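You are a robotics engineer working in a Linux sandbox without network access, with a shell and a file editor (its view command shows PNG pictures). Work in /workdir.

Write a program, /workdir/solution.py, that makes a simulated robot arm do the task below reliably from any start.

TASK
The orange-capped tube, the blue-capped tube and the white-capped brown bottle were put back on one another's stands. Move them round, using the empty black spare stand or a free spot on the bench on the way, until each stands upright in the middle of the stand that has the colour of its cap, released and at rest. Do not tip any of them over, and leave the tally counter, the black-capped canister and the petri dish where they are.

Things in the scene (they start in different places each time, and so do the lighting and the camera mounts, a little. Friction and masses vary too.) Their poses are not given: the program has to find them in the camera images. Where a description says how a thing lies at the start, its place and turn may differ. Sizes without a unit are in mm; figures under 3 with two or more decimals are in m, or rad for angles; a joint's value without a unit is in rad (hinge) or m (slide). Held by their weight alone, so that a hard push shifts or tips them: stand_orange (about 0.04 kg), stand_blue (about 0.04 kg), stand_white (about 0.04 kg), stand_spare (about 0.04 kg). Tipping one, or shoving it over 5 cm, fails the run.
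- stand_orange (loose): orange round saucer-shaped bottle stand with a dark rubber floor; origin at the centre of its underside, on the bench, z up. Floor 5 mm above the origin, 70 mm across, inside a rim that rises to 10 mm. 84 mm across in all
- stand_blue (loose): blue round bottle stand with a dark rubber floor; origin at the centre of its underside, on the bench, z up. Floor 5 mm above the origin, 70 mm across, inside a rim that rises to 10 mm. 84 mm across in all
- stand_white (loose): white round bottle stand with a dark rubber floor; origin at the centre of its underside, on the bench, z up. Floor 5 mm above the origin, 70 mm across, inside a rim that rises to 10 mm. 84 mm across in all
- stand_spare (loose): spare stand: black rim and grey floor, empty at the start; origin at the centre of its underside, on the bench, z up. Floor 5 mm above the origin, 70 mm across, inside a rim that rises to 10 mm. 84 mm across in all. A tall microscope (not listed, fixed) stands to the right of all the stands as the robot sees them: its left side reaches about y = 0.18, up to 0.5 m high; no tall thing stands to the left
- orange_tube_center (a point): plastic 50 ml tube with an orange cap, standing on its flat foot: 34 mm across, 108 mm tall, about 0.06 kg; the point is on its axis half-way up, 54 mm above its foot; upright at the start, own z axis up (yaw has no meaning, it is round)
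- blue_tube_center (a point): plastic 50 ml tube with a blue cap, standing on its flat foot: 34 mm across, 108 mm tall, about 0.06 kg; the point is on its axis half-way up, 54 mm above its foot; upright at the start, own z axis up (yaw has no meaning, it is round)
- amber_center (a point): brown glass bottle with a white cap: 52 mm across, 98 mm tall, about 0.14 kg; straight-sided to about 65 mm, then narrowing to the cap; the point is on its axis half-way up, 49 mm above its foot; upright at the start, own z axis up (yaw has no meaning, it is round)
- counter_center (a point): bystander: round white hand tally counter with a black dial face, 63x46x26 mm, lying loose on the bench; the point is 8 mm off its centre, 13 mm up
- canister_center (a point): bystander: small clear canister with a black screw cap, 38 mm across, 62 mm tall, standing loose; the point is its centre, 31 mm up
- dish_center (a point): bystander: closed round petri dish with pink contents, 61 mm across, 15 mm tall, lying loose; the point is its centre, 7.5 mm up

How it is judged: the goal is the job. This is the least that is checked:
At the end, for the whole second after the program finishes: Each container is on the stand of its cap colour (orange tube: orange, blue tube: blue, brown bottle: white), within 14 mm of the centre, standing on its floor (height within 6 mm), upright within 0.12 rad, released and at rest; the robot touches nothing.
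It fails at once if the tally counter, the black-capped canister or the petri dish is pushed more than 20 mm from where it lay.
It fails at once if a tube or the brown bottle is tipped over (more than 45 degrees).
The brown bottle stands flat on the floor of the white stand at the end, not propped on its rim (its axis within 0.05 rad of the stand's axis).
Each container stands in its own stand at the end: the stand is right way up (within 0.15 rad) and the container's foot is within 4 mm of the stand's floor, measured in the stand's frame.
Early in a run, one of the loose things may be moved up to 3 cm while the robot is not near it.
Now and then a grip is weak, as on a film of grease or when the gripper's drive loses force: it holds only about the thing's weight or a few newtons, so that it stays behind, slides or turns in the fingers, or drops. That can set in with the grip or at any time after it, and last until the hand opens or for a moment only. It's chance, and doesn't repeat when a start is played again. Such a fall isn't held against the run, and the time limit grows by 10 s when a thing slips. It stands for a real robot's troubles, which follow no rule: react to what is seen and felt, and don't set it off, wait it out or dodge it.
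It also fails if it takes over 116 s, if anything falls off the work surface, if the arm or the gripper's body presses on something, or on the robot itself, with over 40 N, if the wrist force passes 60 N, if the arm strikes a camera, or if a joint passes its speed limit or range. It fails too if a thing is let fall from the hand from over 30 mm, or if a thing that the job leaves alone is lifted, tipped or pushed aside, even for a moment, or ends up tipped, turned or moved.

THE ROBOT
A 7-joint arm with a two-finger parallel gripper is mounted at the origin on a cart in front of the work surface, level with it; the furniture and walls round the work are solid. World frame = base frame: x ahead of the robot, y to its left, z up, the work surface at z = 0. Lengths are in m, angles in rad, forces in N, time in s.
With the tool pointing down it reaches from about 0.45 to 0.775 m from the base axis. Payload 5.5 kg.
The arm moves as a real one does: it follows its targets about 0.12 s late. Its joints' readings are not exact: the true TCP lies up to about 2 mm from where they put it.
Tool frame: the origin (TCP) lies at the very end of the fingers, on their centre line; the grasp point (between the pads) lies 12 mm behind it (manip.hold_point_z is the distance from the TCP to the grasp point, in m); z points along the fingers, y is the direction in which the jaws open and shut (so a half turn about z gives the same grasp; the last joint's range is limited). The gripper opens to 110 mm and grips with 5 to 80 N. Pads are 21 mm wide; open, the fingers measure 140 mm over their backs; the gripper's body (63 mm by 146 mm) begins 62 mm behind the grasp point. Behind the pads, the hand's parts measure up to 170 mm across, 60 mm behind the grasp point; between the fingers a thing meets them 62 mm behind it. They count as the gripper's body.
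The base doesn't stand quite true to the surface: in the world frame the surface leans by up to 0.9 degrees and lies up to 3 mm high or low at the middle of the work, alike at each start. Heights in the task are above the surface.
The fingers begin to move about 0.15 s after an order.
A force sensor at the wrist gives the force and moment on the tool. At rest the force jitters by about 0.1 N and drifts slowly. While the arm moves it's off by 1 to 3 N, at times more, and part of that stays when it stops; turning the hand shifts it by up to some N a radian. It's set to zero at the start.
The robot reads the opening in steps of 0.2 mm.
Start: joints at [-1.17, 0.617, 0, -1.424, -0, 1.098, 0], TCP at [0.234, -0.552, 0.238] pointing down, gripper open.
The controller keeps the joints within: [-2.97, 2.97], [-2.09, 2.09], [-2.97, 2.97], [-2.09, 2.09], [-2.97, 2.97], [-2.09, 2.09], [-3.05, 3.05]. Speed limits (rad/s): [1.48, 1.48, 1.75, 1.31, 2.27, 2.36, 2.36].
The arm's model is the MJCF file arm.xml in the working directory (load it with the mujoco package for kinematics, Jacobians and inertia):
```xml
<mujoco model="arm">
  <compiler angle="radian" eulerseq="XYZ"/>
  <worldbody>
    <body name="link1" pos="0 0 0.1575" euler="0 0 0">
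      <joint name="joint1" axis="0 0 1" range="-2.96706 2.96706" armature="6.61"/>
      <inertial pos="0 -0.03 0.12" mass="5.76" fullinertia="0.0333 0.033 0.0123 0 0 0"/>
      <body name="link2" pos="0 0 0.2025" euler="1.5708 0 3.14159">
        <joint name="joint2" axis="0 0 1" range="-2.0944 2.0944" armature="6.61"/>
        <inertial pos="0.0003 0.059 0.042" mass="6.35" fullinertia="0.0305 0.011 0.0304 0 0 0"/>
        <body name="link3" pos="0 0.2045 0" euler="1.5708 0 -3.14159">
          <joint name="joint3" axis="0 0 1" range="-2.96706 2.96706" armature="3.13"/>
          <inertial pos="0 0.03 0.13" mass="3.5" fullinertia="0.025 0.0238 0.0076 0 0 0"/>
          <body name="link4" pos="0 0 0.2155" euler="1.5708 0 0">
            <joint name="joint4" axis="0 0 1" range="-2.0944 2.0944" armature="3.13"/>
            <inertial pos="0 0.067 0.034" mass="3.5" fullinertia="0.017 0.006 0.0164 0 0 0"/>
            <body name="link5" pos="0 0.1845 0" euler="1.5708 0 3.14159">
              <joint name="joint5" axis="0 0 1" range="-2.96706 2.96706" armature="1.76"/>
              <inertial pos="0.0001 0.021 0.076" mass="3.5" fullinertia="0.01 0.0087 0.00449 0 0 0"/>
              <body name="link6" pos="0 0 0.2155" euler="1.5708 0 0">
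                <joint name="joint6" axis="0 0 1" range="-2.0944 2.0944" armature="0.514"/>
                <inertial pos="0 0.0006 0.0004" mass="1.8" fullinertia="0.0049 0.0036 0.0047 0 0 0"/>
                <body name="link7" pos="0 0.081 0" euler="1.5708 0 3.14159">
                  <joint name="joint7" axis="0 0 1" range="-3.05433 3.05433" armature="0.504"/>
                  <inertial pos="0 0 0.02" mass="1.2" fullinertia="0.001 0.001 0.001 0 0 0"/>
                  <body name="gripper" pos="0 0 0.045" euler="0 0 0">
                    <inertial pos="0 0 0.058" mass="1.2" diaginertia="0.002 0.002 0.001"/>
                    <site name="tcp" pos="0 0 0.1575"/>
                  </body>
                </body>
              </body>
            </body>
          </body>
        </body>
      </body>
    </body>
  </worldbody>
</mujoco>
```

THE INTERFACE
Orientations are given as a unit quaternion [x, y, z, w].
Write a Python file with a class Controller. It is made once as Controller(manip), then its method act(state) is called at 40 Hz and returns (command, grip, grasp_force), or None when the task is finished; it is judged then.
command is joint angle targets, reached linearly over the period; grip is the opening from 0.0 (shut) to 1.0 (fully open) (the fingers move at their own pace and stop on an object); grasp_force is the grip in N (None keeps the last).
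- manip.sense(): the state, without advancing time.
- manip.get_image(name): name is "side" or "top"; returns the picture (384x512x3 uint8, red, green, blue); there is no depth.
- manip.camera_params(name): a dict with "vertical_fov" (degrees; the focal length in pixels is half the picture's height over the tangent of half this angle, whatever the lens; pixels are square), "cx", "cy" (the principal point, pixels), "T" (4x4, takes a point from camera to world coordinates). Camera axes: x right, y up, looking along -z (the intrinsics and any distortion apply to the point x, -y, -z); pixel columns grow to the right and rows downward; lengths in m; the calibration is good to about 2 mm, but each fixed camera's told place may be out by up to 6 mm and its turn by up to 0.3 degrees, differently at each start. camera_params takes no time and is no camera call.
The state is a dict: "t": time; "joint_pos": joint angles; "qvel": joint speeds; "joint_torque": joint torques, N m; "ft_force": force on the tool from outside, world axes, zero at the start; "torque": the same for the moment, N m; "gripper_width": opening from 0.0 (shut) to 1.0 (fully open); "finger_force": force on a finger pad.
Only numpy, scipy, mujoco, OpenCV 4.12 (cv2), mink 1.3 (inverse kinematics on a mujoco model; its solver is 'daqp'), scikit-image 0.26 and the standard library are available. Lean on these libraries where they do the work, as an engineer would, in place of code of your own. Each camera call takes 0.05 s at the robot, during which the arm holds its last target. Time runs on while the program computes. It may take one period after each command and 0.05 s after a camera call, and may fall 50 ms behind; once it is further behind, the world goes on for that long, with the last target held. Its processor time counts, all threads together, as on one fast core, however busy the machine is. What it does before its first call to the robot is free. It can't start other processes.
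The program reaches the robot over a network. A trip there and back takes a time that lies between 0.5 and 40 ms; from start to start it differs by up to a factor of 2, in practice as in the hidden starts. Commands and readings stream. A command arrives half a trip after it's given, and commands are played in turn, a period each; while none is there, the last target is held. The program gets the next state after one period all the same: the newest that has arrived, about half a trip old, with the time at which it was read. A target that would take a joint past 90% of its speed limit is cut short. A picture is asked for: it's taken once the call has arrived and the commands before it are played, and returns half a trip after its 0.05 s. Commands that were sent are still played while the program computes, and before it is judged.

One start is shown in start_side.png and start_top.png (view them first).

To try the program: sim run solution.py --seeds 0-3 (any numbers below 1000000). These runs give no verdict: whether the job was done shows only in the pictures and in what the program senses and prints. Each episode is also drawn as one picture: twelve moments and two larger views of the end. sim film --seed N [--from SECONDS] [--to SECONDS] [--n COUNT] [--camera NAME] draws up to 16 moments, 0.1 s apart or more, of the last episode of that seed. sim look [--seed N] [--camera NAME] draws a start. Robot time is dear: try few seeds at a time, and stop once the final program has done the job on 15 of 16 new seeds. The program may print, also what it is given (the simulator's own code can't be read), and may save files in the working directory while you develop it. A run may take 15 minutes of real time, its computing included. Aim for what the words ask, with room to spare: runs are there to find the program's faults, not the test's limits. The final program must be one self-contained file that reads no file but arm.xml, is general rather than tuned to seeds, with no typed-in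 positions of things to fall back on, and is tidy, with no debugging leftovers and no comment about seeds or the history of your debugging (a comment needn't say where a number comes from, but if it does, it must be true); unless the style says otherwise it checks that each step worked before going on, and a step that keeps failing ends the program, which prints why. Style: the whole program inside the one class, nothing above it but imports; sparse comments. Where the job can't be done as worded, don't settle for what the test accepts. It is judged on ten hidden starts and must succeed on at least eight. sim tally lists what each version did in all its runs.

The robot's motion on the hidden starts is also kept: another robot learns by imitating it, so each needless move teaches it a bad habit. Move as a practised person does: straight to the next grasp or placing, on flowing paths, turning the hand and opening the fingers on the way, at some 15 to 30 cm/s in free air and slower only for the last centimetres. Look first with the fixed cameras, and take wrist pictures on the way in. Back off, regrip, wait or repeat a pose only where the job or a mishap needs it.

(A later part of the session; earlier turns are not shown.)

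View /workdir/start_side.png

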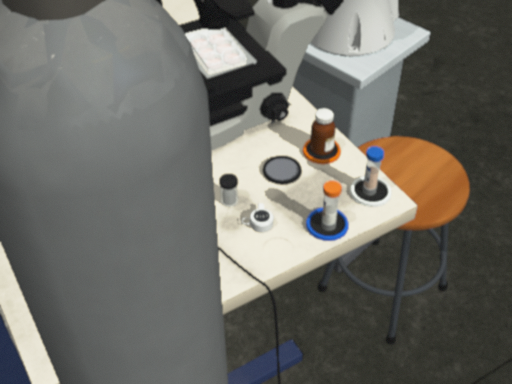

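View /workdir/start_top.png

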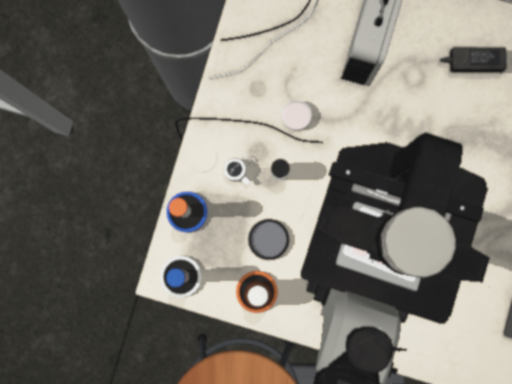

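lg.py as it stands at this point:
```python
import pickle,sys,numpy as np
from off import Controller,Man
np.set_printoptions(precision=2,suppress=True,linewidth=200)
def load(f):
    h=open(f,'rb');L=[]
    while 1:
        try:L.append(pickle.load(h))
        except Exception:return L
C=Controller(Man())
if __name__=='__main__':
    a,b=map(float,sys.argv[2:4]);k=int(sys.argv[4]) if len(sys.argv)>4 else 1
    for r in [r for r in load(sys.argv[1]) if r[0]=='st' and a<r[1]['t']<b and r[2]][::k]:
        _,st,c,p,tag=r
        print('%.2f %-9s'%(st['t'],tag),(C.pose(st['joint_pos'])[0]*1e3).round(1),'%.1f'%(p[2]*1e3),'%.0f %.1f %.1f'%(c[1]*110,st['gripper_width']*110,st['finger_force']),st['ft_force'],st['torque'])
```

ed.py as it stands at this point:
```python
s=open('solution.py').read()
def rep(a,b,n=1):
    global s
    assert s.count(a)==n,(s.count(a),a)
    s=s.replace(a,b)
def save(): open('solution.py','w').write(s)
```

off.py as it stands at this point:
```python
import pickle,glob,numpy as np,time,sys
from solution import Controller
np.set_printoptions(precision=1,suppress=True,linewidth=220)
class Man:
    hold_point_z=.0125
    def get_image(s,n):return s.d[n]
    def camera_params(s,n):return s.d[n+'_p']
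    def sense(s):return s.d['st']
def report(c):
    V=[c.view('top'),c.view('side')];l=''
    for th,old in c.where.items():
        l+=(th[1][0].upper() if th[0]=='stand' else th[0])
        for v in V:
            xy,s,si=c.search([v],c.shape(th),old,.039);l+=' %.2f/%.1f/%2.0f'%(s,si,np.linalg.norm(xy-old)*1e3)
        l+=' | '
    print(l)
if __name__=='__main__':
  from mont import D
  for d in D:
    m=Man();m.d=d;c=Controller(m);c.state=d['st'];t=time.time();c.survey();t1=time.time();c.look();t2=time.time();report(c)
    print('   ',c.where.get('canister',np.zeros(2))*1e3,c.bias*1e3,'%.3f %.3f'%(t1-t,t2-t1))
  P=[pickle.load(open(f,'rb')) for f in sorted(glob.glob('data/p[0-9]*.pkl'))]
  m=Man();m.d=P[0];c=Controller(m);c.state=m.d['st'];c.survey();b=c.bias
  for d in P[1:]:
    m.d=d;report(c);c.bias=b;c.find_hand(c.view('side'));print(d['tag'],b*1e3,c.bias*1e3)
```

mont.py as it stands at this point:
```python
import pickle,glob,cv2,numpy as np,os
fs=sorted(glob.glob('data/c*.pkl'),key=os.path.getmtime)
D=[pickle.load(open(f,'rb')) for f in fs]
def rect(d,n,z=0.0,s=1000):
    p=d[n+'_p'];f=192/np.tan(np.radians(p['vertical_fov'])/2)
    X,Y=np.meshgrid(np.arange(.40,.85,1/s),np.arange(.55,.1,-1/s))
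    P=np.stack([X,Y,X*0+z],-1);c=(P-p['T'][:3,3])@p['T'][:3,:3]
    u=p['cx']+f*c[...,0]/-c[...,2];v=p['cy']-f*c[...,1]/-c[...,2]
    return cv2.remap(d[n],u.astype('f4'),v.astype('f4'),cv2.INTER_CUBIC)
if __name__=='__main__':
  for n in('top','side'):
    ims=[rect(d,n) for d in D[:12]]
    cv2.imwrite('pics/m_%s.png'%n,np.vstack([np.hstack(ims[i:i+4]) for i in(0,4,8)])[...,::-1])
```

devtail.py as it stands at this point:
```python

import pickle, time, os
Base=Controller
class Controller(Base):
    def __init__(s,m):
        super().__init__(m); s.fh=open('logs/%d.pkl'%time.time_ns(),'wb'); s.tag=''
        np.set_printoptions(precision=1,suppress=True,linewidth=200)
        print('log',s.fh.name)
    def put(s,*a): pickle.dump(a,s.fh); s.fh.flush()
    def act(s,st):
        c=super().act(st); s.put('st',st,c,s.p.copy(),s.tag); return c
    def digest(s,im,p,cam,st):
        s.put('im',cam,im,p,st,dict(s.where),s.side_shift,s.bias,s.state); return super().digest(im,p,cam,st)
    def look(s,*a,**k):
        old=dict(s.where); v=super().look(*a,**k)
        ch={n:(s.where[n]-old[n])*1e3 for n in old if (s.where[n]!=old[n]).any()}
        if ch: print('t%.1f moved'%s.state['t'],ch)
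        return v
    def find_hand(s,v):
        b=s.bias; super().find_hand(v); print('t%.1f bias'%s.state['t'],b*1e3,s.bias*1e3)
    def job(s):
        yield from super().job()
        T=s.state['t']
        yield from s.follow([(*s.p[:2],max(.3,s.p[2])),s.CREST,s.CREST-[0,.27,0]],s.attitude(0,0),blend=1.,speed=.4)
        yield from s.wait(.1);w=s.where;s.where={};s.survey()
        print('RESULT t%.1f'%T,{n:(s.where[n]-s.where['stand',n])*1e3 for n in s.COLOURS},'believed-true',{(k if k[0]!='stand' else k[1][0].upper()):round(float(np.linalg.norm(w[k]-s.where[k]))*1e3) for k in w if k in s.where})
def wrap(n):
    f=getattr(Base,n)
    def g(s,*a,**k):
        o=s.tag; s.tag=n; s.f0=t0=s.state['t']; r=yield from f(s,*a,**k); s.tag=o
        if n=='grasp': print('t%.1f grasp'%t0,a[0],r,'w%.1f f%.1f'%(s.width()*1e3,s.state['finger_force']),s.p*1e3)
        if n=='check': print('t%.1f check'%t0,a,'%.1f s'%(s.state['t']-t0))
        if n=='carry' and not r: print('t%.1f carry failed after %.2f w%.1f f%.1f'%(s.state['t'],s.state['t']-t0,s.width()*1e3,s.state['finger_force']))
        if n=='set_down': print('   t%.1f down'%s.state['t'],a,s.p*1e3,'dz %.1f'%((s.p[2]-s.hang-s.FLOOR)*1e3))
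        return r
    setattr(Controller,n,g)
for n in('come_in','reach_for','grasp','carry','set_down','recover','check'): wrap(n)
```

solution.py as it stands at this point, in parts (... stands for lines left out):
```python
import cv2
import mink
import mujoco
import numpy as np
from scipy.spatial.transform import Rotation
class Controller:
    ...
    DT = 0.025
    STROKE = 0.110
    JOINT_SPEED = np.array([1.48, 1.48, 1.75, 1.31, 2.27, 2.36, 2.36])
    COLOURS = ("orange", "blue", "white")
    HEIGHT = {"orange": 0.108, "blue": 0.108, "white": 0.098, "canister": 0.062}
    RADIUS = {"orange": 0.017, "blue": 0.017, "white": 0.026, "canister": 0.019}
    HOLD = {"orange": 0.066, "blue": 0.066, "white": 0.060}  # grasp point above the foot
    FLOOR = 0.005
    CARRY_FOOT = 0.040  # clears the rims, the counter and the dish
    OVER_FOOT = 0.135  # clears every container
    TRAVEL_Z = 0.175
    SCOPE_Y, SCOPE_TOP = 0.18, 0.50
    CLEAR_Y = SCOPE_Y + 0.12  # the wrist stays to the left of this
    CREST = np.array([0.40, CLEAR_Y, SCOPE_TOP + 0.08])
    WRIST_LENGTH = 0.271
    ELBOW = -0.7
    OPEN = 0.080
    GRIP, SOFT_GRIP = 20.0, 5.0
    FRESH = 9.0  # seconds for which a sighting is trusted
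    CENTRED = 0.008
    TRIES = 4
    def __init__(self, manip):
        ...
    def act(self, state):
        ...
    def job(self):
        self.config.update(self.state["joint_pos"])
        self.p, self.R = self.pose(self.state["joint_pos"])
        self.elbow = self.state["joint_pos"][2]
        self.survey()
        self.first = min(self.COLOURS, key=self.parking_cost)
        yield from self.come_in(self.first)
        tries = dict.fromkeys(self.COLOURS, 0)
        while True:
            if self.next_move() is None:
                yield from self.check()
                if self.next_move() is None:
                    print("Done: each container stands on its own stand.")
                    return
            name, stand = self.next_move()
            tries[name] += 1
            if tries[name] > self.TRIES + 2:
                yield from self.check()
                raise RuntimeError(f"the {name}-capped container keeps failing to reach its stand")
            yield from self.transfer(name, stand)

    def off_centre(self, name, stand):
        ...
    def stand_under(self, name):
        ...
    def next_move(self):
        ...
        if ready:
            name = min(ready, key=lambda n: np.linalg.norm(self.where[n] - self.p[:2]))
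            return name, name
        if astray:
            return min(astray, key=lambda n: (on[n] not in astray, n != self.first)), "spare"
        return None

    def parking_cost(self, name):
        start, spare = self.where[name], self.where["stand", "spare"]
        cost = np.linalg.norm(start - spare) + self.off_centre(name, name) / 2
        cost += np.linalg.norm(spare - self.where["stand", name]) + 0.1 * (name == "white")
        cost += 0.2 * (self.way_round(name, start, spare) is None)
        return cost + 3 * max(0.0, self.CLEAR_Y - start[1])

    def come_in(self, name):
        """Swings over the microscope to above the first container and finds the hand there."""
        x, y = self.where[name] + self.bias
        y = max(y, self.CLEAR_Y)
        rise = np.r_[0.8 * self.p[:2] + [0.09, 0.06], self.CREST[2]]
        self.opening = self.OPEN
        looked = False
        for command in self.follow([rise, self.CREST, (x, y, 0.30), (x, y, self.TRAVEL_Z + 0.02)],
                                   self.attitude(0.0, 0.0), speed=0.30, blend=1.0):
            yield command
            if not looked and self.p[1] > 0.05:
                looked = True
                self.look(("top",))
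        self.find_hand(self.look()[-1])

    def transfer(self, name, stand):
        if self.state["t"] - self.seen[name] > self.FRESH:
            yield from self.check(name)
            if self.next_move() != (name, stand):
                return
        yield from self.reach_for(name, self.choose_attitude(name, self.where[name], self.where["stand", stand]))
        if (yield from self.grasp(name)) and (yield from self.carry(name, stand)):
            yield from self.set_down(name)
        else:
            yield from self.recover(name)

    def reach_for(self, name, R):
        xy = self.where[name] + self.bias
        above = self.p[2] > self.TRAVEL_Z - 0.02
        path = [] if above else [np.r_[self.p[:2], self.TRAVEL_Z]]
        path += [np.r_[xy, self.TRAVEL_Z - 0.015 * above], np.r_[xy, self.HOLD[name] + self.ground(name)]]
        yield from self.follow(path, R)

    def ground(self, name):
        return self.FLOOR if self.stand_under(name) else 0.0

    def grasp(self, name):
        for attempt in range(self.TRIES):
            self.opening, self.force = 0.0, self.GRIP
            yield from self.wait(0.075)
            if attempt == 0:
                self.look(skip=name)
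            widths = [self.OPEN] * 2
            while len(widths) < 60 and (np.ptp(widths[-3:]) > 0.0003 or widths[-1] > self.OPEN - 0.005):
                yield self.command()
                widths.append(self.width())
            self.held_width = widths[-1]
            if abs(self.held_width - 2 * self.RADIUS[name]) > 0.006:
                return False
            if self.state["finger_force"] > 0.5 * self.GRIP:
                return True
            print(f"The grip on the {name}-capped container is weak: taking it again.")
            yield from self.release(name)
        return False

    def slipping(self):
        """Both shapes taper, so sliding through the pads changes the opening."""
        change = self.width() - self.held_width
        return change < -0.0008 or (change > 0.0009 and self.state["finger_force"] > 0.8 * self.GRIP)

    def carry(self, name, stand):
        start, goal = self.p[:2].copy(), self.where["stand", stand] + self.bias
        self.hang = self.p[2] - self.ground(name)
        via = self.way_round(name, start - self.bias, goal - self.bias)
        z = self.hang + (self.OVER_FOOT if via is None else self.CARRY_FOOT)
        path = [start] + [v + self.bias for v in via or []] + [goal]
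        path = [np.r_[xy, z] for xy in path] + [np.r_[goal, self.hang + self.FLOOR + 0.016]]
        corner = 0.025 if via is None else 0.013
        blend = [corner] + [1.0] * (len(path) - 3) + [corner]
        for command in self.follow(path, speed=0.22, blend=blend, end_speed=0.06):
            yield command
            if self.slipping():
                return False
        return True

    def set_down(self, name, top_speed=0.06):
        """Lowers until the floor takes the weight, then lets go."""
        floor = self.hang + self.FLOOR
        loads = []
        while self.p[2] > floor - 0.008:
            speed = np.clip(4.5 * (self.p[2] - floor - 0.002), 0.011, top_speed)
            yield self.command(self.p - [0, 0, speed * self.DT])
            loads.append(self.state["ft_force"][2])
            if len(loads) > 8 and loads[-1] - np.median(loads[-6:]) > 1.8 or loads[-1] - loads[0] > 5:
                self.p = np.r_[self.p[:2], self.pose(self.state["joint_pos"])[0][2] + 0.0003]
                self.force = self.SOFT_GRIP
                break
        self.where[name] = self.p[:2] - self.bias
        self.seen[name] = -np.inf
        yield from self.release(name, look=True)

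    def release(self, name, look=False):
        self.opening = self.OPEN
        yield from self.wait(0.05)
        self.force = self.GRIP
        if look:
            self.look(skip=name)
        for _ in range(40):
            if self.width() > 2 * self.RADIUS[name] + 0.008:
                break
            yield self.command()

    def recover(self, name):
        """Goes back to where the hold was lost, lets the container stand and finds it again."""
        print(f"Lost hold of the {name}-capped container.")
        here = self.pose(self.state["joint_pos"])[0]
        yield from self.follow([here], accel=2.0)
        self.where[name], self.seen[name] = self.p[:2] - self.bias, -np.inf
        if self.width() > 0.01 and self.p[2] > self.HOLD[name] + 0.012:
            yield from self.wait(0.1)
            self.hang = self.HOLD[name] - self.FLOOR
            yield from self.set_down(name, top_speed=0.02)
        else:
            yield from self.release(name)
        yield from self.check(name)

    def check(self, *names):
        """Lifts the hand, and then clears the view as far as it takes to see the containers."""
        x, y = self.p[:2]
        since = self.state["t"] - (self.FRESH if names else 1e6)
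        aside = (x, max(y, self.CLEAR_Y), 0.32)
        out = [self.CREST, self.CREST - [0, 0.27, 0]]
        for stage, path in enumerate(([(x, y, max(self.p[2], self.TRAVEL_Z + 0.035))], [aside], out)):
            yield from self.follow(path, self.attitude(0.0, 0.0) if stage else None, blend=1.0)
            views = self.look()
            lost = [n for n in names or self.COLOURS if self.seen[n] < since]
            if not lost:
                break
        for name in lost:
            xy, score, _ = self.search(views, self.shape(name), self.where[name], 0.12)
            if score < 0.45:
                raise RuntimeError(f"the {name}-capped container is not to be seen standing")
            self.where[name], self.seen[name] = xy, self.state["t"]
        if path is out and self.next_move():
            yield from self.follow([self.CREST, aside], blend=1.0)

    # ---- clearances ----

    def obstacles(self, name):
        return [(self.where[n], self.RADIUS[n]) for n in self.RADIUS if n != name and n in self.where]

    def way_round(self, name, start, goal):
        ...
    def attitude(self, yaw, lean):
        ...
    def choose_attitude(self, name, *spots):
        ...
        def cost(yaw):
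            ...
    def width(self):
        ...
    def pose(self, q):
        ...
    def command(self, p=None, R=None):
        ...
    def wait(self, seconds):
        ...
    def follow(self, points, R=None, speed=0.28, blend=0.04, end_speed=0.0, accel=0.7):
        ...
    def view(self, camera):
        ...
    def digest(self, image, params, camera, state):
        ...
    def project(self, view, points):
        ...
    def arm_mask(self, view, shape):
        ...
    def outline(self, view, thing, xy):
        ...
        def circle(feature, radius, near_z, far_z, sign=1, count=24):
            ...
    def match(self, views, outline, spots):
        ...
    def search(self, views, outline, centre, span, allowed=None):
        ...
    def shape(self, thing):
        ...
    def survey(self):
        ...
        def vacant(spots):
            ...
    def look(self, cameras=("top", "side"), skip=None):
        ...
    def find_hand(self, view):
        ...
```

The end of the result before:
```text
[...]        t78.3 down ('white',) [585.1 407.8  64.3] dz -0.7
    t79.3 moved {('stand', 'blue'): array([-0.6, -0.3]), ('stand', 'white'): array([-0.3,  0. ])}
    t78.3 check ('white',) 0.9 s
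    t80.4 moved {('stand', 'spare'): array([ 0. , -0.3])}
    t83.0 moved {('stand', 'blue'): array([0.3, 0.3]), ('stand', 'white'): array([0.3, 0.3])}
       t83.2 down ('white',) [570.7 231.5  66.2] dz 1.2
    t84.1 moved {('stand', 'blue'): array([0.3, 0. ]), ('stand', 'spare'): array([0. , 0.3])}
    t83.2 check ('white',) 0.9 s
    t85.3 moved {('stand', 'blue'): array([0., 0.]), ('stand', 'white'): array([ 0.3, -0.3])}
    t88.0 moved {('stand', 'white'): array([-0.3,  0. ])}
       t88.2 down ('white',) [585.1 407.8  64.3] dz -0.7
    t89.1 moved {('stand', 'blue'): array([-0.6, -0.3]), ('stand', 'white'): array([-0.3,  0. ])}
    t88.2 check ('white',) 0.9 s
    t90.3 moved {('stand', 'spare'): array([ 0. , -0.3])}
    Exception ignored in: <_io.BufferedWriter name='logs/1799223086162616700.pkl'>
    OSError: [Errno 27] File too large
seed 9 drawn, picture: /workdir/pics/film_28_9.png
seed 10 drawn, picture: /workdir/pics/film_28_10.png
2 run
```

```bash
cd /workdir; python lg.py logs/*7181.pkl 16.6 18.1; sim film --seed 9 --from 16.8 --to 19.8 --n 8
```

```text
16.73 grasp     [412.3 227.5  65.1] 65.0 0 60.2 0.0 [-0.65 -0.7   0.2 ] [0.4  0.01 0.01]
16.76 grasp     [412.3 227.5  65.1] 65.0 0 51.3 9.2 [-0.69 -1.09  0.41] [ 0.37 -0.07  0.02]
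16.78 grasp     [412.3 227.5  65. ] 65.0 0 51.0 20.0 [-1.71 -0.6   3.19] [ 0.25  0.19 -0.05]
16.81 grasp     [412.3 227.5  65. ] 65.0 0 51.0 20.0 [-1.52 -0.71  2.9 ] [ 0.25  0.15 -0.04]
16.83 carry     [412.3 227.5  65. ] 65.5 0 51.0 20.0 [-1.44 -0.89  3.16] [ 0.23  0.17 -0.04]
16.86 carry     [412.3 227.5  65. ] 65.9 0 51.0 20.0 [-1.56 -1.16  3.41] [ 0.19  0.17 -0.04]
16.88 carry     [412.3 227.5  65. ] 67.0 0 51.0 20.0 [-1.47 -1.07  3.57] [ 0.16  0.17 -0.05]
16.91 carry     [412.3 227.5  65.1] 68.5 0 51.0 20.0 [-1.57 -1.12  3.09] [ 0.16  0.17 -0.05]
16.93 carry     [412.3 227.5  65.1] 70.5 0 51.0 20.0 [-0.65 -1.25 -0.62] [ 0.4   0.05 -0.  ]
16.96 carry     [412.3 227.5  65.2] 72.9 0 51.0 20.0 [ 0.14 -1.25 -0.54] [ 0.35 -0.25  0.06]
16.98 carry     [412.3 227.5  65.5] 75.7 0 51.1 9.1 [ 0.22 -0.95 -2.12] [ 0.45 -0.15  0.04]
17.01 carry     [412.3 227.5  66.1] 79.0 0 51.1 6.6 [-0.31 -1.1  -1.96] [ 0.45 -0.06  0.02]
17.03 carry     [412.3 227.5  66.9] 82.7 0 51.1 5.9 [-0.43 -0.68 -2.18] [ 0.46 -0.04  0.01]
17.06 carry     [412.2 227.4  68.1] 86.6 0 51.1 5.6 [-0.98 -0.86 -1.97] [ 0.45 -0.01  0.01]
17.08 carry     [412.2 227.4  69.8] 90.1 0 51.0 5.6 [-0.11 -0.92 -1.68] [0.45 0.   0.01]
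17.11 carry     [412.2 227.4  71.8] 93.1 0 50.8 5.6 [-0.06 -0.51 -1.2 ] [0.46 0.02 0.  ]
17.13 carry     [412.2 227.4  74.3] 95.4 0 50.4 5.6 [ 0.23 -0.61 -1.16] [0.47 0.03 0.01]
17.16 recover   [412.2 227.5  77.1] 94.8 0 49.6 20.0 [ 0.63  0.24 -3.52] [ 0.63 -0.05  0.03]
17.18 recover   [412.2 227.5  80.2] 93.0 0 49.5 19.8 [-0.52 -1.21 -1.65] [ 0.5  -0.01  0.01]
17.21 recover   [412.2 227.7  83.5] 89.9 0 49.5 19.8 [-1.58 -1.55 -0.53] [0.44 0.01 0.  ]
17.23 recover   [412.3 228.   86.6] 85.5 0 49.5 19.8 [-1.24 -1.45 -0.57] [0.4  0.03 0.  ]
17.26 recover   [412.5 228.4  89.3] 81.6 0 49.5 19.8 [-0.7  -0.46  1.52] [0.43 0.01 0.01]
17.28 recover   [412.7 228.8  91. ] 78.9 0 49.5 19.8 [-0.17 -0.71  2.79] [ 0.45 -0.02  0.02]
17.31 recover   [412.8 229.1  91.6] 77.4 0 49.5 19.8 [-0.19 -0.41  3.12] [ 0.45 -0.02  0.01]
17.33 recover   [412.9 229.2  91. ] 77.1 0 49.5 19.8 [ 0.05 -0.28  2.58] [ 0.45 -0.03  0.02]
17.36 recover   [412.8 229.   89.3] 77.1 0 49.5 19.8 [-0.65 -1.27  0.86] [ 0.47 -0.03  0.02]
17.38 recover   [412.7 228.7  86.9] 77.1 0 49.5 19.8 [-0.77 -0.9  -1.27] [ 0.49 -0.02  0.02]
17.41 recover   [412.5 228.5  84.4] 77.1 0 49.5 19.8 [-0.11 -1.83 -2.44] [ 0.52 -0.    0.01]
17.43 recover   [412.3 228.2  82.2] 77.1 0 49.5 19.8 [-1.17 -1.72 -3.37] [0.52 0.01 0.  ]
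17.46 set_down  [412.2 227.9  80.5] 76.6 0 49.5 19.8 [-1.09 -0.75 -2.85] [0.51 0.02 0.  ]
17.48 set_down  [412.1 227.7  79.2] 76.1 0 49.5 19.8 [-0.98 -0.9  -3.05] [0.51 0.01 0.01]
17.51 set_down  [412.1 227.6  78.4] 75.6 0 49.5 19.8 [-0.68 -1.19 -2.83] [0.5  0.01 0.01]
17.53 set_down  [412.  227.5  77.9] 75.1 0 49.5 19.8 [-0.39 -1.15 -2.33] [0.5  0.01 0.01]
17.56 set_down  [412.1 227.5  77.6] 74.6 0 49.5 19.8 [-0.18 -1.2  -1.52] [0.49 0.   0.01]
17.58 set_down  [412.1 227.5  77.2] 74.1 0 49.5 19.8 [-0.35 -0.94 -1.18] [ 0.49 -0.01  0.02]
17.61 set_down  [412.1 227.5  76.8] 73.6 0 49.5 19.8 [-0.21 -1.02 -1.3 ] [ 0.49 -0.01  0.01]
17.63 set_down  [412.1 227.5  76.4] 73.1 0 49.5 20.0 [-0.48 -0.18  1.77] [0.51 0.04 0.01]
17.66 set_down  [412.2 227.5  76.1] 76.4 80 49.5 21.0 [-6.04  3.44 31.91] [-0.52  1.08 -0.28]
17.68 set_down  [412.2 227.6  75.8] 76.4 80 49.5 21.5 [-8.69  1.78 48.43] [-1.67  1.63 -0.41]
17.71 set_down  [412.3 227.6  75.5] 76.4 80 50.1 5.2 [ 0.68 -1.1   1.69] [ 0.24 -0.24  0.04]
17.90 check     [412.2 227.5  76.1] 76.7 80 61.7 0.0 [-0.55 -0.77  0.5 ] [0.39 0.   0.01]
17.93 check     [412.2 227.5  76.2] 77.3 80 69.0 0.0 [-0.55 -0.79  0.4 ] [0.39 0.   0.01]
17.95 check     [412.2 227.5  76.3] 78.3 80 73.5 0.0 [-0.23 -0.73  0.35] [0.39 0.   0.01]
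17.98 check     [412.2 227.5  76.3] 79.9 80 76.1 0.0 [-0.29 -0.58  0.1 ] [ 0.4  -0.    0.01]
18.00 check     [412.2 227.5  76.4] 81.8 80 77.8 0.0 [-0.43 -0.82 -0.05] [0.41 0.   0.01]
18.02 check     [412.2 227.5  76.5] 84.2 80 78.7 0.0 [-0.26 -0.56 -0.29] [0.41 0.   0.01]
18.05 check     [412.1 227.5  76.8] 87.1 80 79.1 0.0 [-0.3  -0.96 -0.52] [0.42 0.   0.01]
18.07 check     [412.1 227.5  77.4] 90.4 80 79.6 0.0 [-0.37 -1.02 -0.99] [0.42 0.01 0.  ]
picture: /workdir/pics/part_2_9.png
```

View /workdir/pics/part_2_9.png

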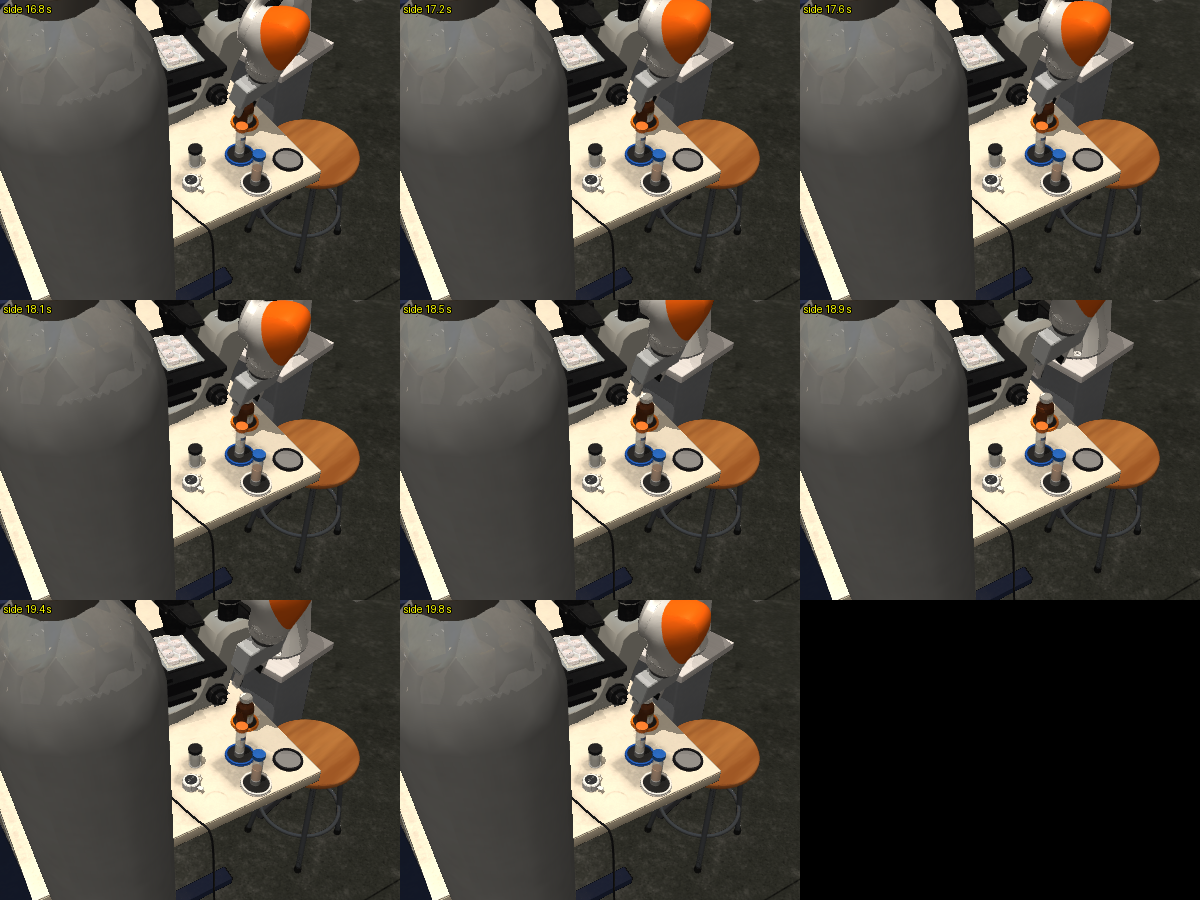

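```bash
cd /workdir; python - <<'E'
import ed
from ed import rep,save
a=ed.s.index("    def transfer(");b=ed.s.index("    def check(")
ed.s=ed.s[:a]+'''    def transfer(self, name, stand):
        if self.state["t"] - self.seen[name] > self.FRESH:
            yield from self.check(name)
            if self.next_move() != (name, stand):
                return
        yield from self.reach_for(name, self.choose_attitude(name, self.where[name], self.where["stand", stand]))
        if (yield from self.grasp(name)):
            yield from self.carry(name, stand)
        else:
            print(f"Got no good grip on the {name}-capped container.")
            yield from self.release(name)
            yield from self.check(name)

    def reach_for(self, name, R):
        xy = self.where[name] + self.bias
        path = [np.r_[xy, self.HOLD[name] + self.ground(name)]]
        if self.p[2] > self.TRAVEL_Z - 0.02:
            path[:0] = [np.r_[xy, self.TRAVEL_Z - 0.015]]
        elif np.linalg.norm(xy - self.p[:2]) > 0.01:
            path[:0] = [np.r_[self.p[:2], self.TRAVEL_Z], np.r_[xy, self.TRAVEL_Z]]
        yield from self.follow(path, R)

    def ground(self, name):
        return self.FLOOR if self.stand_under(name) else 0.0

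    def grasp(self, name):
        size = 2 * self.RADIUS[name]
        for attempt in range(self.TRIES):
            self.opening = 0.0
            yield from self.wait(0.075)
            if attempt == 0:
                self.look(skip=name)
            widths = [self.OPEN] * 2
            while len(widths) < 60 and (np.ptp(widths[-3:]) > 0.0003 or widths[-1] > size + 0.003):
                yield self.command()
                widths.append(self.width())
            self.held_width = widths[-1]
            if not size - 0.005 < self.held_width < size + 0.003:
                return False
            if not self.weak():
                return True
            print(f"The grip on the {name}-capped container is weak: taking it again.")
            yield from self.release(name)
        return False

    def weak(self):
        return self.state["finger_force"] < 0.75 * self.GRIP

    def slid(self):
        """Both shapes taper, so sliding through the pads changes the opening."""
        return not -0.0007 < self.width() - self.held_width < (0.0012 if self.weak() else 0.0008)

    def carry(self, name, stand):
        """Takes the held container to the stand, stopping to sort it out if the grip gives way."""
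        source, goal = self.p[:2].copy(), self.where["stand", stand] + self.bias
        hang = self.p[2] - self.ground(name)
        sag = 0.0  # the most that it may have slid down
        for speed, alarm in ((0.22, lambda: self.weak() or self.slid()), (0.12, self.slid)):
            path, blend = self.carry_path(name, goal, hang + sag)
            for command in self.follow(path, speed=speed, blend=blend, end_speed=0.06 * (not sag)):
                yield command
                if alarm():
                    break
            else:
                yield from self.set_down(name, hang + self.FLOOR, sag)
                return
            print(f"The grip on the {name}-capped container gave way.")
            yield from self.wait(0.25)
            if self.width() < 2 * self.RADIUS[name] - 0.008 or (self.slid() and self.weak()):
                break
            if min(np.linalg.norm(self.p[:2] - end) for end in (source, goal)) < 0.005:
                break
            sag += 0.035 if self.slid() else 0.012
            self.held_width = self.width()
        held = self.width() > 0.025
        if held:
            yield from self.set_down(name, hang, self.p[2] - hang)
        else:
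            self.where[name], self.seen[name] = self.p[:2] - self.bias, -np.inf
            yield from self.release(name)
        if held and np.linalg.norm(self.p[:2] - source) < 0.005:
            self.seen[name] = self.state["t"]
        elif not held or np.linalg.norm(self.p[:2] - goal) > 0.005:
            yield from self.check(name)

    def carry_path(self, name, goal, hang):
        via = self.way_round(name, self.p[:2] - self.bias, goal - self.bias)
        z = hang + (self.OVER_FOOT if via is None else self.CARRY_FOOT)
        path = [np.r_[xy, z] for xy in (self.p[:2], *(v + self.bias for v in via or []), goal)]
        corner = 0.025 if via is None else 0.013
        blend = [corner] + [1.0] * (len(path) - 2) + [corner]
        return path + [np.r_[goal, hang + self.FLOOR + 0.016]], blend

    def set_down(self, name, level, sag):
        """Lowers until the container bears, which is due at `level` or up to `sag` above it, and lets go."""
        loads = []
        while self.p[2] > level - 0.007:
            speed = np.clip(4.5 * (self.p[2] - level - sag - 0.002), 0.015 if sag else 0.011, 0.06)
            yield self.command(self.p - [0, 0, speed * self.DT])
            loads.append(self.state["ft_force"][2])
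            if (len(loads) > 8 and loads[-1] - np.median(loads[-6:]) > 1.8) or loads[-1] - loads[0] > 5:
                self.p = np.r_[self.p[:2], self.pose(self.state["joint_pos"])[0][2] + 0.0003]
                self.force = self.SOFT_GRIP
                break
        self.where[name], self.seen[name] = self.p[:2] - self.bias, -np.inf
        yield from self.release(name, look=True)

    def release(self, name, look=False):
        self.opening = self.OPEN
        yield from self.wait(0.05)
        if look:
            self.look(skip=name)
        for _ in range(40):
            if self.width() > 2 * self.RADIUS[name] + 0.008:
                break
            yield self.command()
        else:
            raise RuntimeError("the fingers do not open")
        self.force = self.GRIP

'''+ed.s[b:]
save()
t=open('devtail.py').read()
t=t.replace(",'recover'","").replace("if (s.where[n]!=old[n]).any()","if np.linalg.norm(s.where[n]-old[n])>.003")
t=t.replace("        if n=='carry' and not r:","        if 0:").replace("print('   t%.1f down'%s.state['t'],a,s.p*1e3,'dz %.1f'%((s.p[2]-s.hang-s.FLOOR)*1e3))","print('   t%.1f down'%s.state['t'],a[0],s.p*1e3,'dz %.1f sag %.0f'%((s.p[2]-a[1])*1e3,a[2]*1e3))")
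t=t.replace("        if n=='grasp': print","        if n=='grasp' and not r: print")
open('devtail.py','w').write(t)
E
cat > over.py <<'E'
from off import *
from mont import D
for d in D:
    m=Man();m.d=d;c=Controller(m);c.state=d['st'];c.survey();c.p=np.array([.5,.3,.2]);c.first=min(c.COLOURS,key=c.parking_cost);l=[]
    while (mv:=c.next_move()):
        n,s=mv;g=c.where['stand',s];v=c.way_round(n,c.where[n],g);R=c.choose_attitude(n,c.where[n],g)
        l.append('%s>%s %s yaw%.1f'%(n[0],s[0],'OVER' if v is None else len(v),np.arctan2(R[1,1],R[0,1])));c.where[n]=g
    print(l)
E
python over.py
```

```text
['b>s 0 yaw0.0', 'w>w 0 yaw0.0', 'o>o 0 yaw0.0', 'b>b 0 yaw0.0']
['o>s 0 yaw0.0', 'b>b 0 yaw0.0', 'w>w 0 yaw0.0', 'o>o 0 yaw0.0']
['o>s 0 yaw0.0', 'b>b 1 yaw0.0', 'w>w 0 yaw0.0', 'o>o 0 yaw0.0']
['o>s 0 yaw0.0', 'b>b 0 yaw0.0', 'w>w 0 yaw0.0', 'o>o 0 yaw0.0']
['w>s 0 yaw0.0', 'o>o 0 yaw0.0', 'b>b 0 yaw0.0', 'w>w 0 yaw0.0']
['o>s 1 yaw0.0', 'b>b 0 yaw0.0', 'w>w 0 yaw0.0', 'o>o 0 yaw0.0']
['b>s 1 yaw0.0', 'w>w 0 yaw0.0', 'o>o 0 yaw0.0', 'b>b 0 yaw0.0']
['b>s 1 yaw0.0', 'w>w 0 yaw0.0', 'o>o 0 yaw0.0', 'b>b 0 yaw0.0']
['o>s 0 yaw0.0', 'b>b 0 yaw0.0', 'w>w 0 yaw0.0', 'o>o 0 yaw0.0']
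['b>s 0 yaw0.0', 'w>w OVER yaw0.0', 'o>o 0 yaw0.0', 'b>b 0 yaw0.0']
['o>s 0 yaw0.0', 'b>b 0 yaw0.0', 'w>w 0 yaw0.0', 'o>o 0 yaw0.0']
['o>s 1 yaw0.0', 'b>b 0 yaw0.0', 'w>w 0 yaw0.0', 'o>o 0 yaw0.0']
['o>s 0 yaw0.0', 'b>b 0 yaw0.0', 'w>w 0 yaw0.0', 'o>o 0 yaw0.0']
['b>s 0 yaw0.0', 'w>w OVER yaw0.0', 'o>o 0 yaw0.0', 'b>b 0 yaw0.0']
['o>s 0 yaw0.0', 'b>b 0 yaw0.0', 'w>w 0 yaw0.0', 'o>o 0 yaw0.0']
```

```bash
cd /workdir; python - <<'E'
import ed
from ed import rep,save
a=ed.s.index("    def parking_cost(");b=ed.s.index("    def come_in(")
ed.s=ed.s[:a]+'''    def plan_cost(self, first):
        """Path length, with penalties, of the round that begins by parking `first` on the spare."""
        actual, self.where, self.first = self.where, dict(self.where), first
        at = self.where[first]
        cost = 2 * max(0.0, self.CLEAR_Y - at[1]) + 0.1 * (first == "white")
        for _ in range(4):
            if self.next_move():
                name, stand = self.next_move()
                start, goal = self.where[name], self.where["stand", stand]
                cost += np.linalg.norm(start - at) + np.linalg.norm(goal - start)
                cost += 0.5 * (self.way_round(name, start, goal) is None)
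                at = self.where[name] = goal
        self.where = actual
        return cost

'''+ed.s[b:]
rep("key=self.parking_cost","key=self.plan_cost")
save()
E
sed -i 's/parking_cost/plan_cost/' over.py; python over.py | grep -c OVER;  python over.py | cut -c1-8 | tr '\n' ' '
cat > inj.py <<'E'
# dev-only fault injection: a false weak reading mid-carry, one at lift-off, and a real low drop of the bottle
class Controller(Controller):
    n=0;k=0;drop=0
    def act(s,st):
        st=dict(st)
        if s.tag=='grasp' and s.k: s.n+=1;s.k=0
        if s.tag=='carry' or s.k: s.k+=1
        if s.n==0 and 35<s.k<400: st['finger_force']=min(6,st['finger_force'])
        if s.n==1 and 4<s.k<400 and s.tag!='grasp': st['finger_force']=min(6,st['finger_force'])
        bottle=s.k and s.held_width>.045 and s.n>1
        if s.tag=='grasp': s.CARRY_FOOT=.026 if abs(s.p[2]-.065)<.001 and s.n>1 and not s.drop else .04
        if bottle and s.CARRY_FOOT<.03 and s.k==36: s.drop=1;s.t_drop=st['t'];print('DROP',st['t'])
        c=super().act(st)
        if c and s.drop and st['t']<s.t_drop+.2: c=(c[0],.058/.11,c[2])
        return c
E
mv logs/* old; cat solution.py devtail.py inj.py > dev.py; sim run dev.py --seeds 9-11
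```

```text
1
['o>s 0  ['o>s 0  ['o>s 0  ['b>s 0  ['o>s 0  ['b>s 0  ['b>s 1  ['b>s 1  ['o>s 0  ['w>s 0  ['o>s 0  ['o>s 1  ['o>s 0  ['b>s 0  ['b>s 1  seed 9: ran (30.62 s, 0.34 s of it while the program computed)
  peaks (forces smoothed over 0.04 s; joint_speed as a share of its limit): {'wrist_N': 30.2, 'joint_speed': 0.72}
  printed:
    log logs/1799223342740820582.pkl
    t5.3 bias [-0.7  1.1] [-4.1  0.4]
    The grip on the white-capped container gave way.
       t11.0 down white [441.9 413.1  64.3] dz -0.7 sag 12
    The grip on the orange-capped container gave way.
       t14.2 down orange [523.4 309.2  71.1] dz 5.1 sag 10
       t17.1 down orange [411.3 228.5  70.4] dz -0.6 sag 0
       t21.9 down blue [522.8 310.8  71.2] dz 0.2 sag 0
    DROP 24.85
       t25.6 down white [570.3 410.6  74.5] dz 9.5 sag 0
    t25.6 check () 0.9 s
    Done: each container stands on its own stand.
    RESULT t26.5 {'orange': array([0., 0.]), 'blue': array([0., 0.]), 'white': array([-2.2, -3. ])} believed-true {'O': 1, 'B': 1, 'S': 1, 'W': 4, 'canister': 0, 'orange': 0, 'blue': 1, 'white': 1}
seed 10: ran (30.45 s, 0.33 s of it while the program computed)
  peaks (forces smoothed over 0.04 s; joint_speed as a share of its limit): {'wrist_N': 13.34, 'joint_speed': 0.73}
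  printed:
    log logs/1799223342607516420.pkl
    t5.3 bias [-0.7  1.7] [ 2.7 -1.5]
    The grip on the orange-capped container gave way.
       t10.3 down orange [584.7 407.7  72. ] dz 1.0 sag 12
    The grip on the blue-capped container gave way.
       t13.9 down blue [427.5 225.5  71. ] dz 5.0 sag 10
       t16.6 down blue [486.1 330.8  71.1] dz 0.1 sag 0
    DROP 19.5833
    The grip on the white-capped container gave way.
       t20.4 down white [426.  222.5  81.2] dz 21.2 sag 21
       t25.4 down orange [567.6 231.8  72. ] dz 1.0 sag 0
    t25.4 check () 0.9 s
    Done: each container stands on its own stand.
    RESULT t26.3 {'orange': array([-0.8,  0. ]), 'blue': array([3. , 2.3]), 'white': array([3. , 0.8])} believed-true {'O': 0, 'B': 2, 'S': 0, 'W': 0, 'canister': 1, 'orange': 0, 'blue': 1, 'white': 3}
seed 11: ran (36.69 s, 0.32 s of it while the program computed)
  peaks (forces smoothed over 0.04 s; joint_speed as a share of its limit): {'wrist_N': 21.53, 'joint_speed': 0.72}
  printed:
    log logs/1799223342625924438.pkl
    t5.3 bias [ 7.3 -1.5] [12.4  3.5]
    The grip on the orange-capped container gave way.
       t8.8 down orange [392.9 301.   58.6] dz -7.4 sag 13
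    The grip on the orange-capped container gave way.
       t10.6 down orange [392.9 301.   71.2] dz 5.2 sag 10
       t14.4 down orange [587.1 399.2  63.8] dz -7.2 sag 0
       t19.2 down blue [394.8 302.5  69.4] dz -1.6 sag 0
    DROP 22.125
    The grip on the white-capped container gave way.
       t23.0 down white [510.1 255.9  84.6] dz 24.6 sag 24
    t24.8 moved {'white': array([ 3.8, 11.3])}
       t27.7 down orange [460.7 405.4  69.4] dz -1.6 sag 0
       t31.7 down white [513.6 258.1  65.3] dz 0.3 sag 0
    t31.7 check () 0.9 s
    Done: each container stands on its own stand.
    RESULT t32.6 {'orange': array([ 0.7, -0.7]), 'blue': array([0. , 0.7]), 'white': array([-0.8, -0.7])} believed-true {'O': 0, 'B': 1, 'S': 0, 'W': 4, 'canister': 0, 'orange': 2, 'blue': 1, 'white': 5}
seed 9 drawn, picture: /workdir/pics/film_31_9.png
seed 10 drawn, picture: /workdir/pics/film_31_10.png
seed 11 drawn, picture: /workdir/pics/film_31_11.png
3 run
```

```bash
cd /workdir; cat > dist.py <<'E'
import glob,collections
from lg import *
rng=np.random.default_rng(0);cnt=collections.Counter()
for f in sorted(glob.glob('old/*.pkl'))[:9]+glob.glob('logs/*.pkl'):
  L=load(f);seen=collections.defaultdict(float);prev=None;out=[];tag=''
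  for r in L:
    if r[0]=='st':
        if r[4]!=tag and r[4] in('set_down',) and prev:
            k=min([k for k in where if k[0]=='stand'],key=lambda k:np.linalg.norm(where[k]-r[3][:2]));out.append('S%.1f'%(r[1]['t']-seen[k]))
        if r[4]!=tag and r[4]=='grasp':
            k=min(C.COLOURS,key=lambda k:np.linalg.norm(where[k]-r[3][:2]));out.append('c%.1f'%(r[1]['t']-seen[k]))
        tag=r[4]
    if r[0]!='im' or not r[5]:continue
    _,cam,im,p,st,where,C.side_shift,C.bias,_=r;v=C.digest(im,p,cam,st)
    if cam=='top' and st['t']>4:prev=v;continue
    V={'top':v} if cam=='top' else {'top':prev,'side':v};C.view=lambda c:V[c];hp=C.pose(st['joint_pos'])[0]
    held=[k for k in C.COLOURS if np.linalg.norm(hp[:2]-where[k])<.02 and hp[2]<.12]
    C.where={k:w for k,w in where.items() if k not in held};C.seen={};C.look(tuple(V));vis=set(C.seen);seen.update(C.seen);true=dict(C.where)
    a=rng.uniform(0,6.3);d=rng.uniform(.01,.03)*np.array([np.cos(a),np.sin(a)])
    C.where={k:w+d for k,w in true.items()};C.seen={};C.look(tuple(V))
    for k in true:
        e=np.linalg.norm(C.where[k]-true[k]);res='unseen' if k not in C.seen else 'ok' if e<.005 else 'WRONG';cnt[k in vis,res]+=1
        if res=='WRONG':print(f[-8:],'%.1f'%st['t'],k,k in vis,e*1e3,np.linalg.norm(d)*1e3)
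  print(' '.join(out))
print(cnt)
E
python dist.py
```

```text
c0.9 S1.5 c2.1 S1.3 c0.8 S1.5 c2.2 S1.3
c0.9 S1.4 c1.9 S1.7 c1.8 S1.4 c1.9 S1.7
c0.8 S1.4 c2.0 S1.4 c2.2 S1.5 c2.1 S1.9
1776.pkl 14.2 ('stand', 'orange') True 6.4406877679909185 19.20090278618192
c0.9 S1.7 c1.7 S1.3 c1.8 S1.7 c1.7 S1.7
c0.8 S1.3 c2.1 S1.3 c1.8 S1.5 c2.1 S1.3
1197.pkl 25.9 white True 5.80140957957325 21.209519040123713
1197.pkl 26.9 white True 5.293703709191828 18.257926853617853
c0.9 S1.6 c2.1 S1.4 c1.9 S1.5 c2.1 S1.3
c0.8 S1.9 c1.9 S3.6 c1.7 S1.5 c1.9 S1.4
c0.8 S1.7 c1.7 S1.3 c1.8 S1.6 c1.7 S1.5
c0.8 S1.4 c2.0 S1.3 c1.8 S1.3 c4.3 S1.3
c0.9 S0.6 c3.6 S0.5 c5.2 S1.8 c1.8 S1.3 c1.7 S1.4 c1.8 S1.3 c1.8 S0.8
6420.pkl 26.5 white True 5.388185567514871 18.348962244087595
c0.8 S1.9 c2.1 S0.5 c3.6 S1.3 c1.7 S1.4 c2.2 S1.6
c1.0 S2.3 c1.8 S0.5 c3.3 S1.4 c2.1 S1.3 c1.8 S1.1
Counter({(True, 'ok'): 978, (False, 'unseen'): 38, (True, 'unseen'): 19, (True, 'WRONG'): 4})
```

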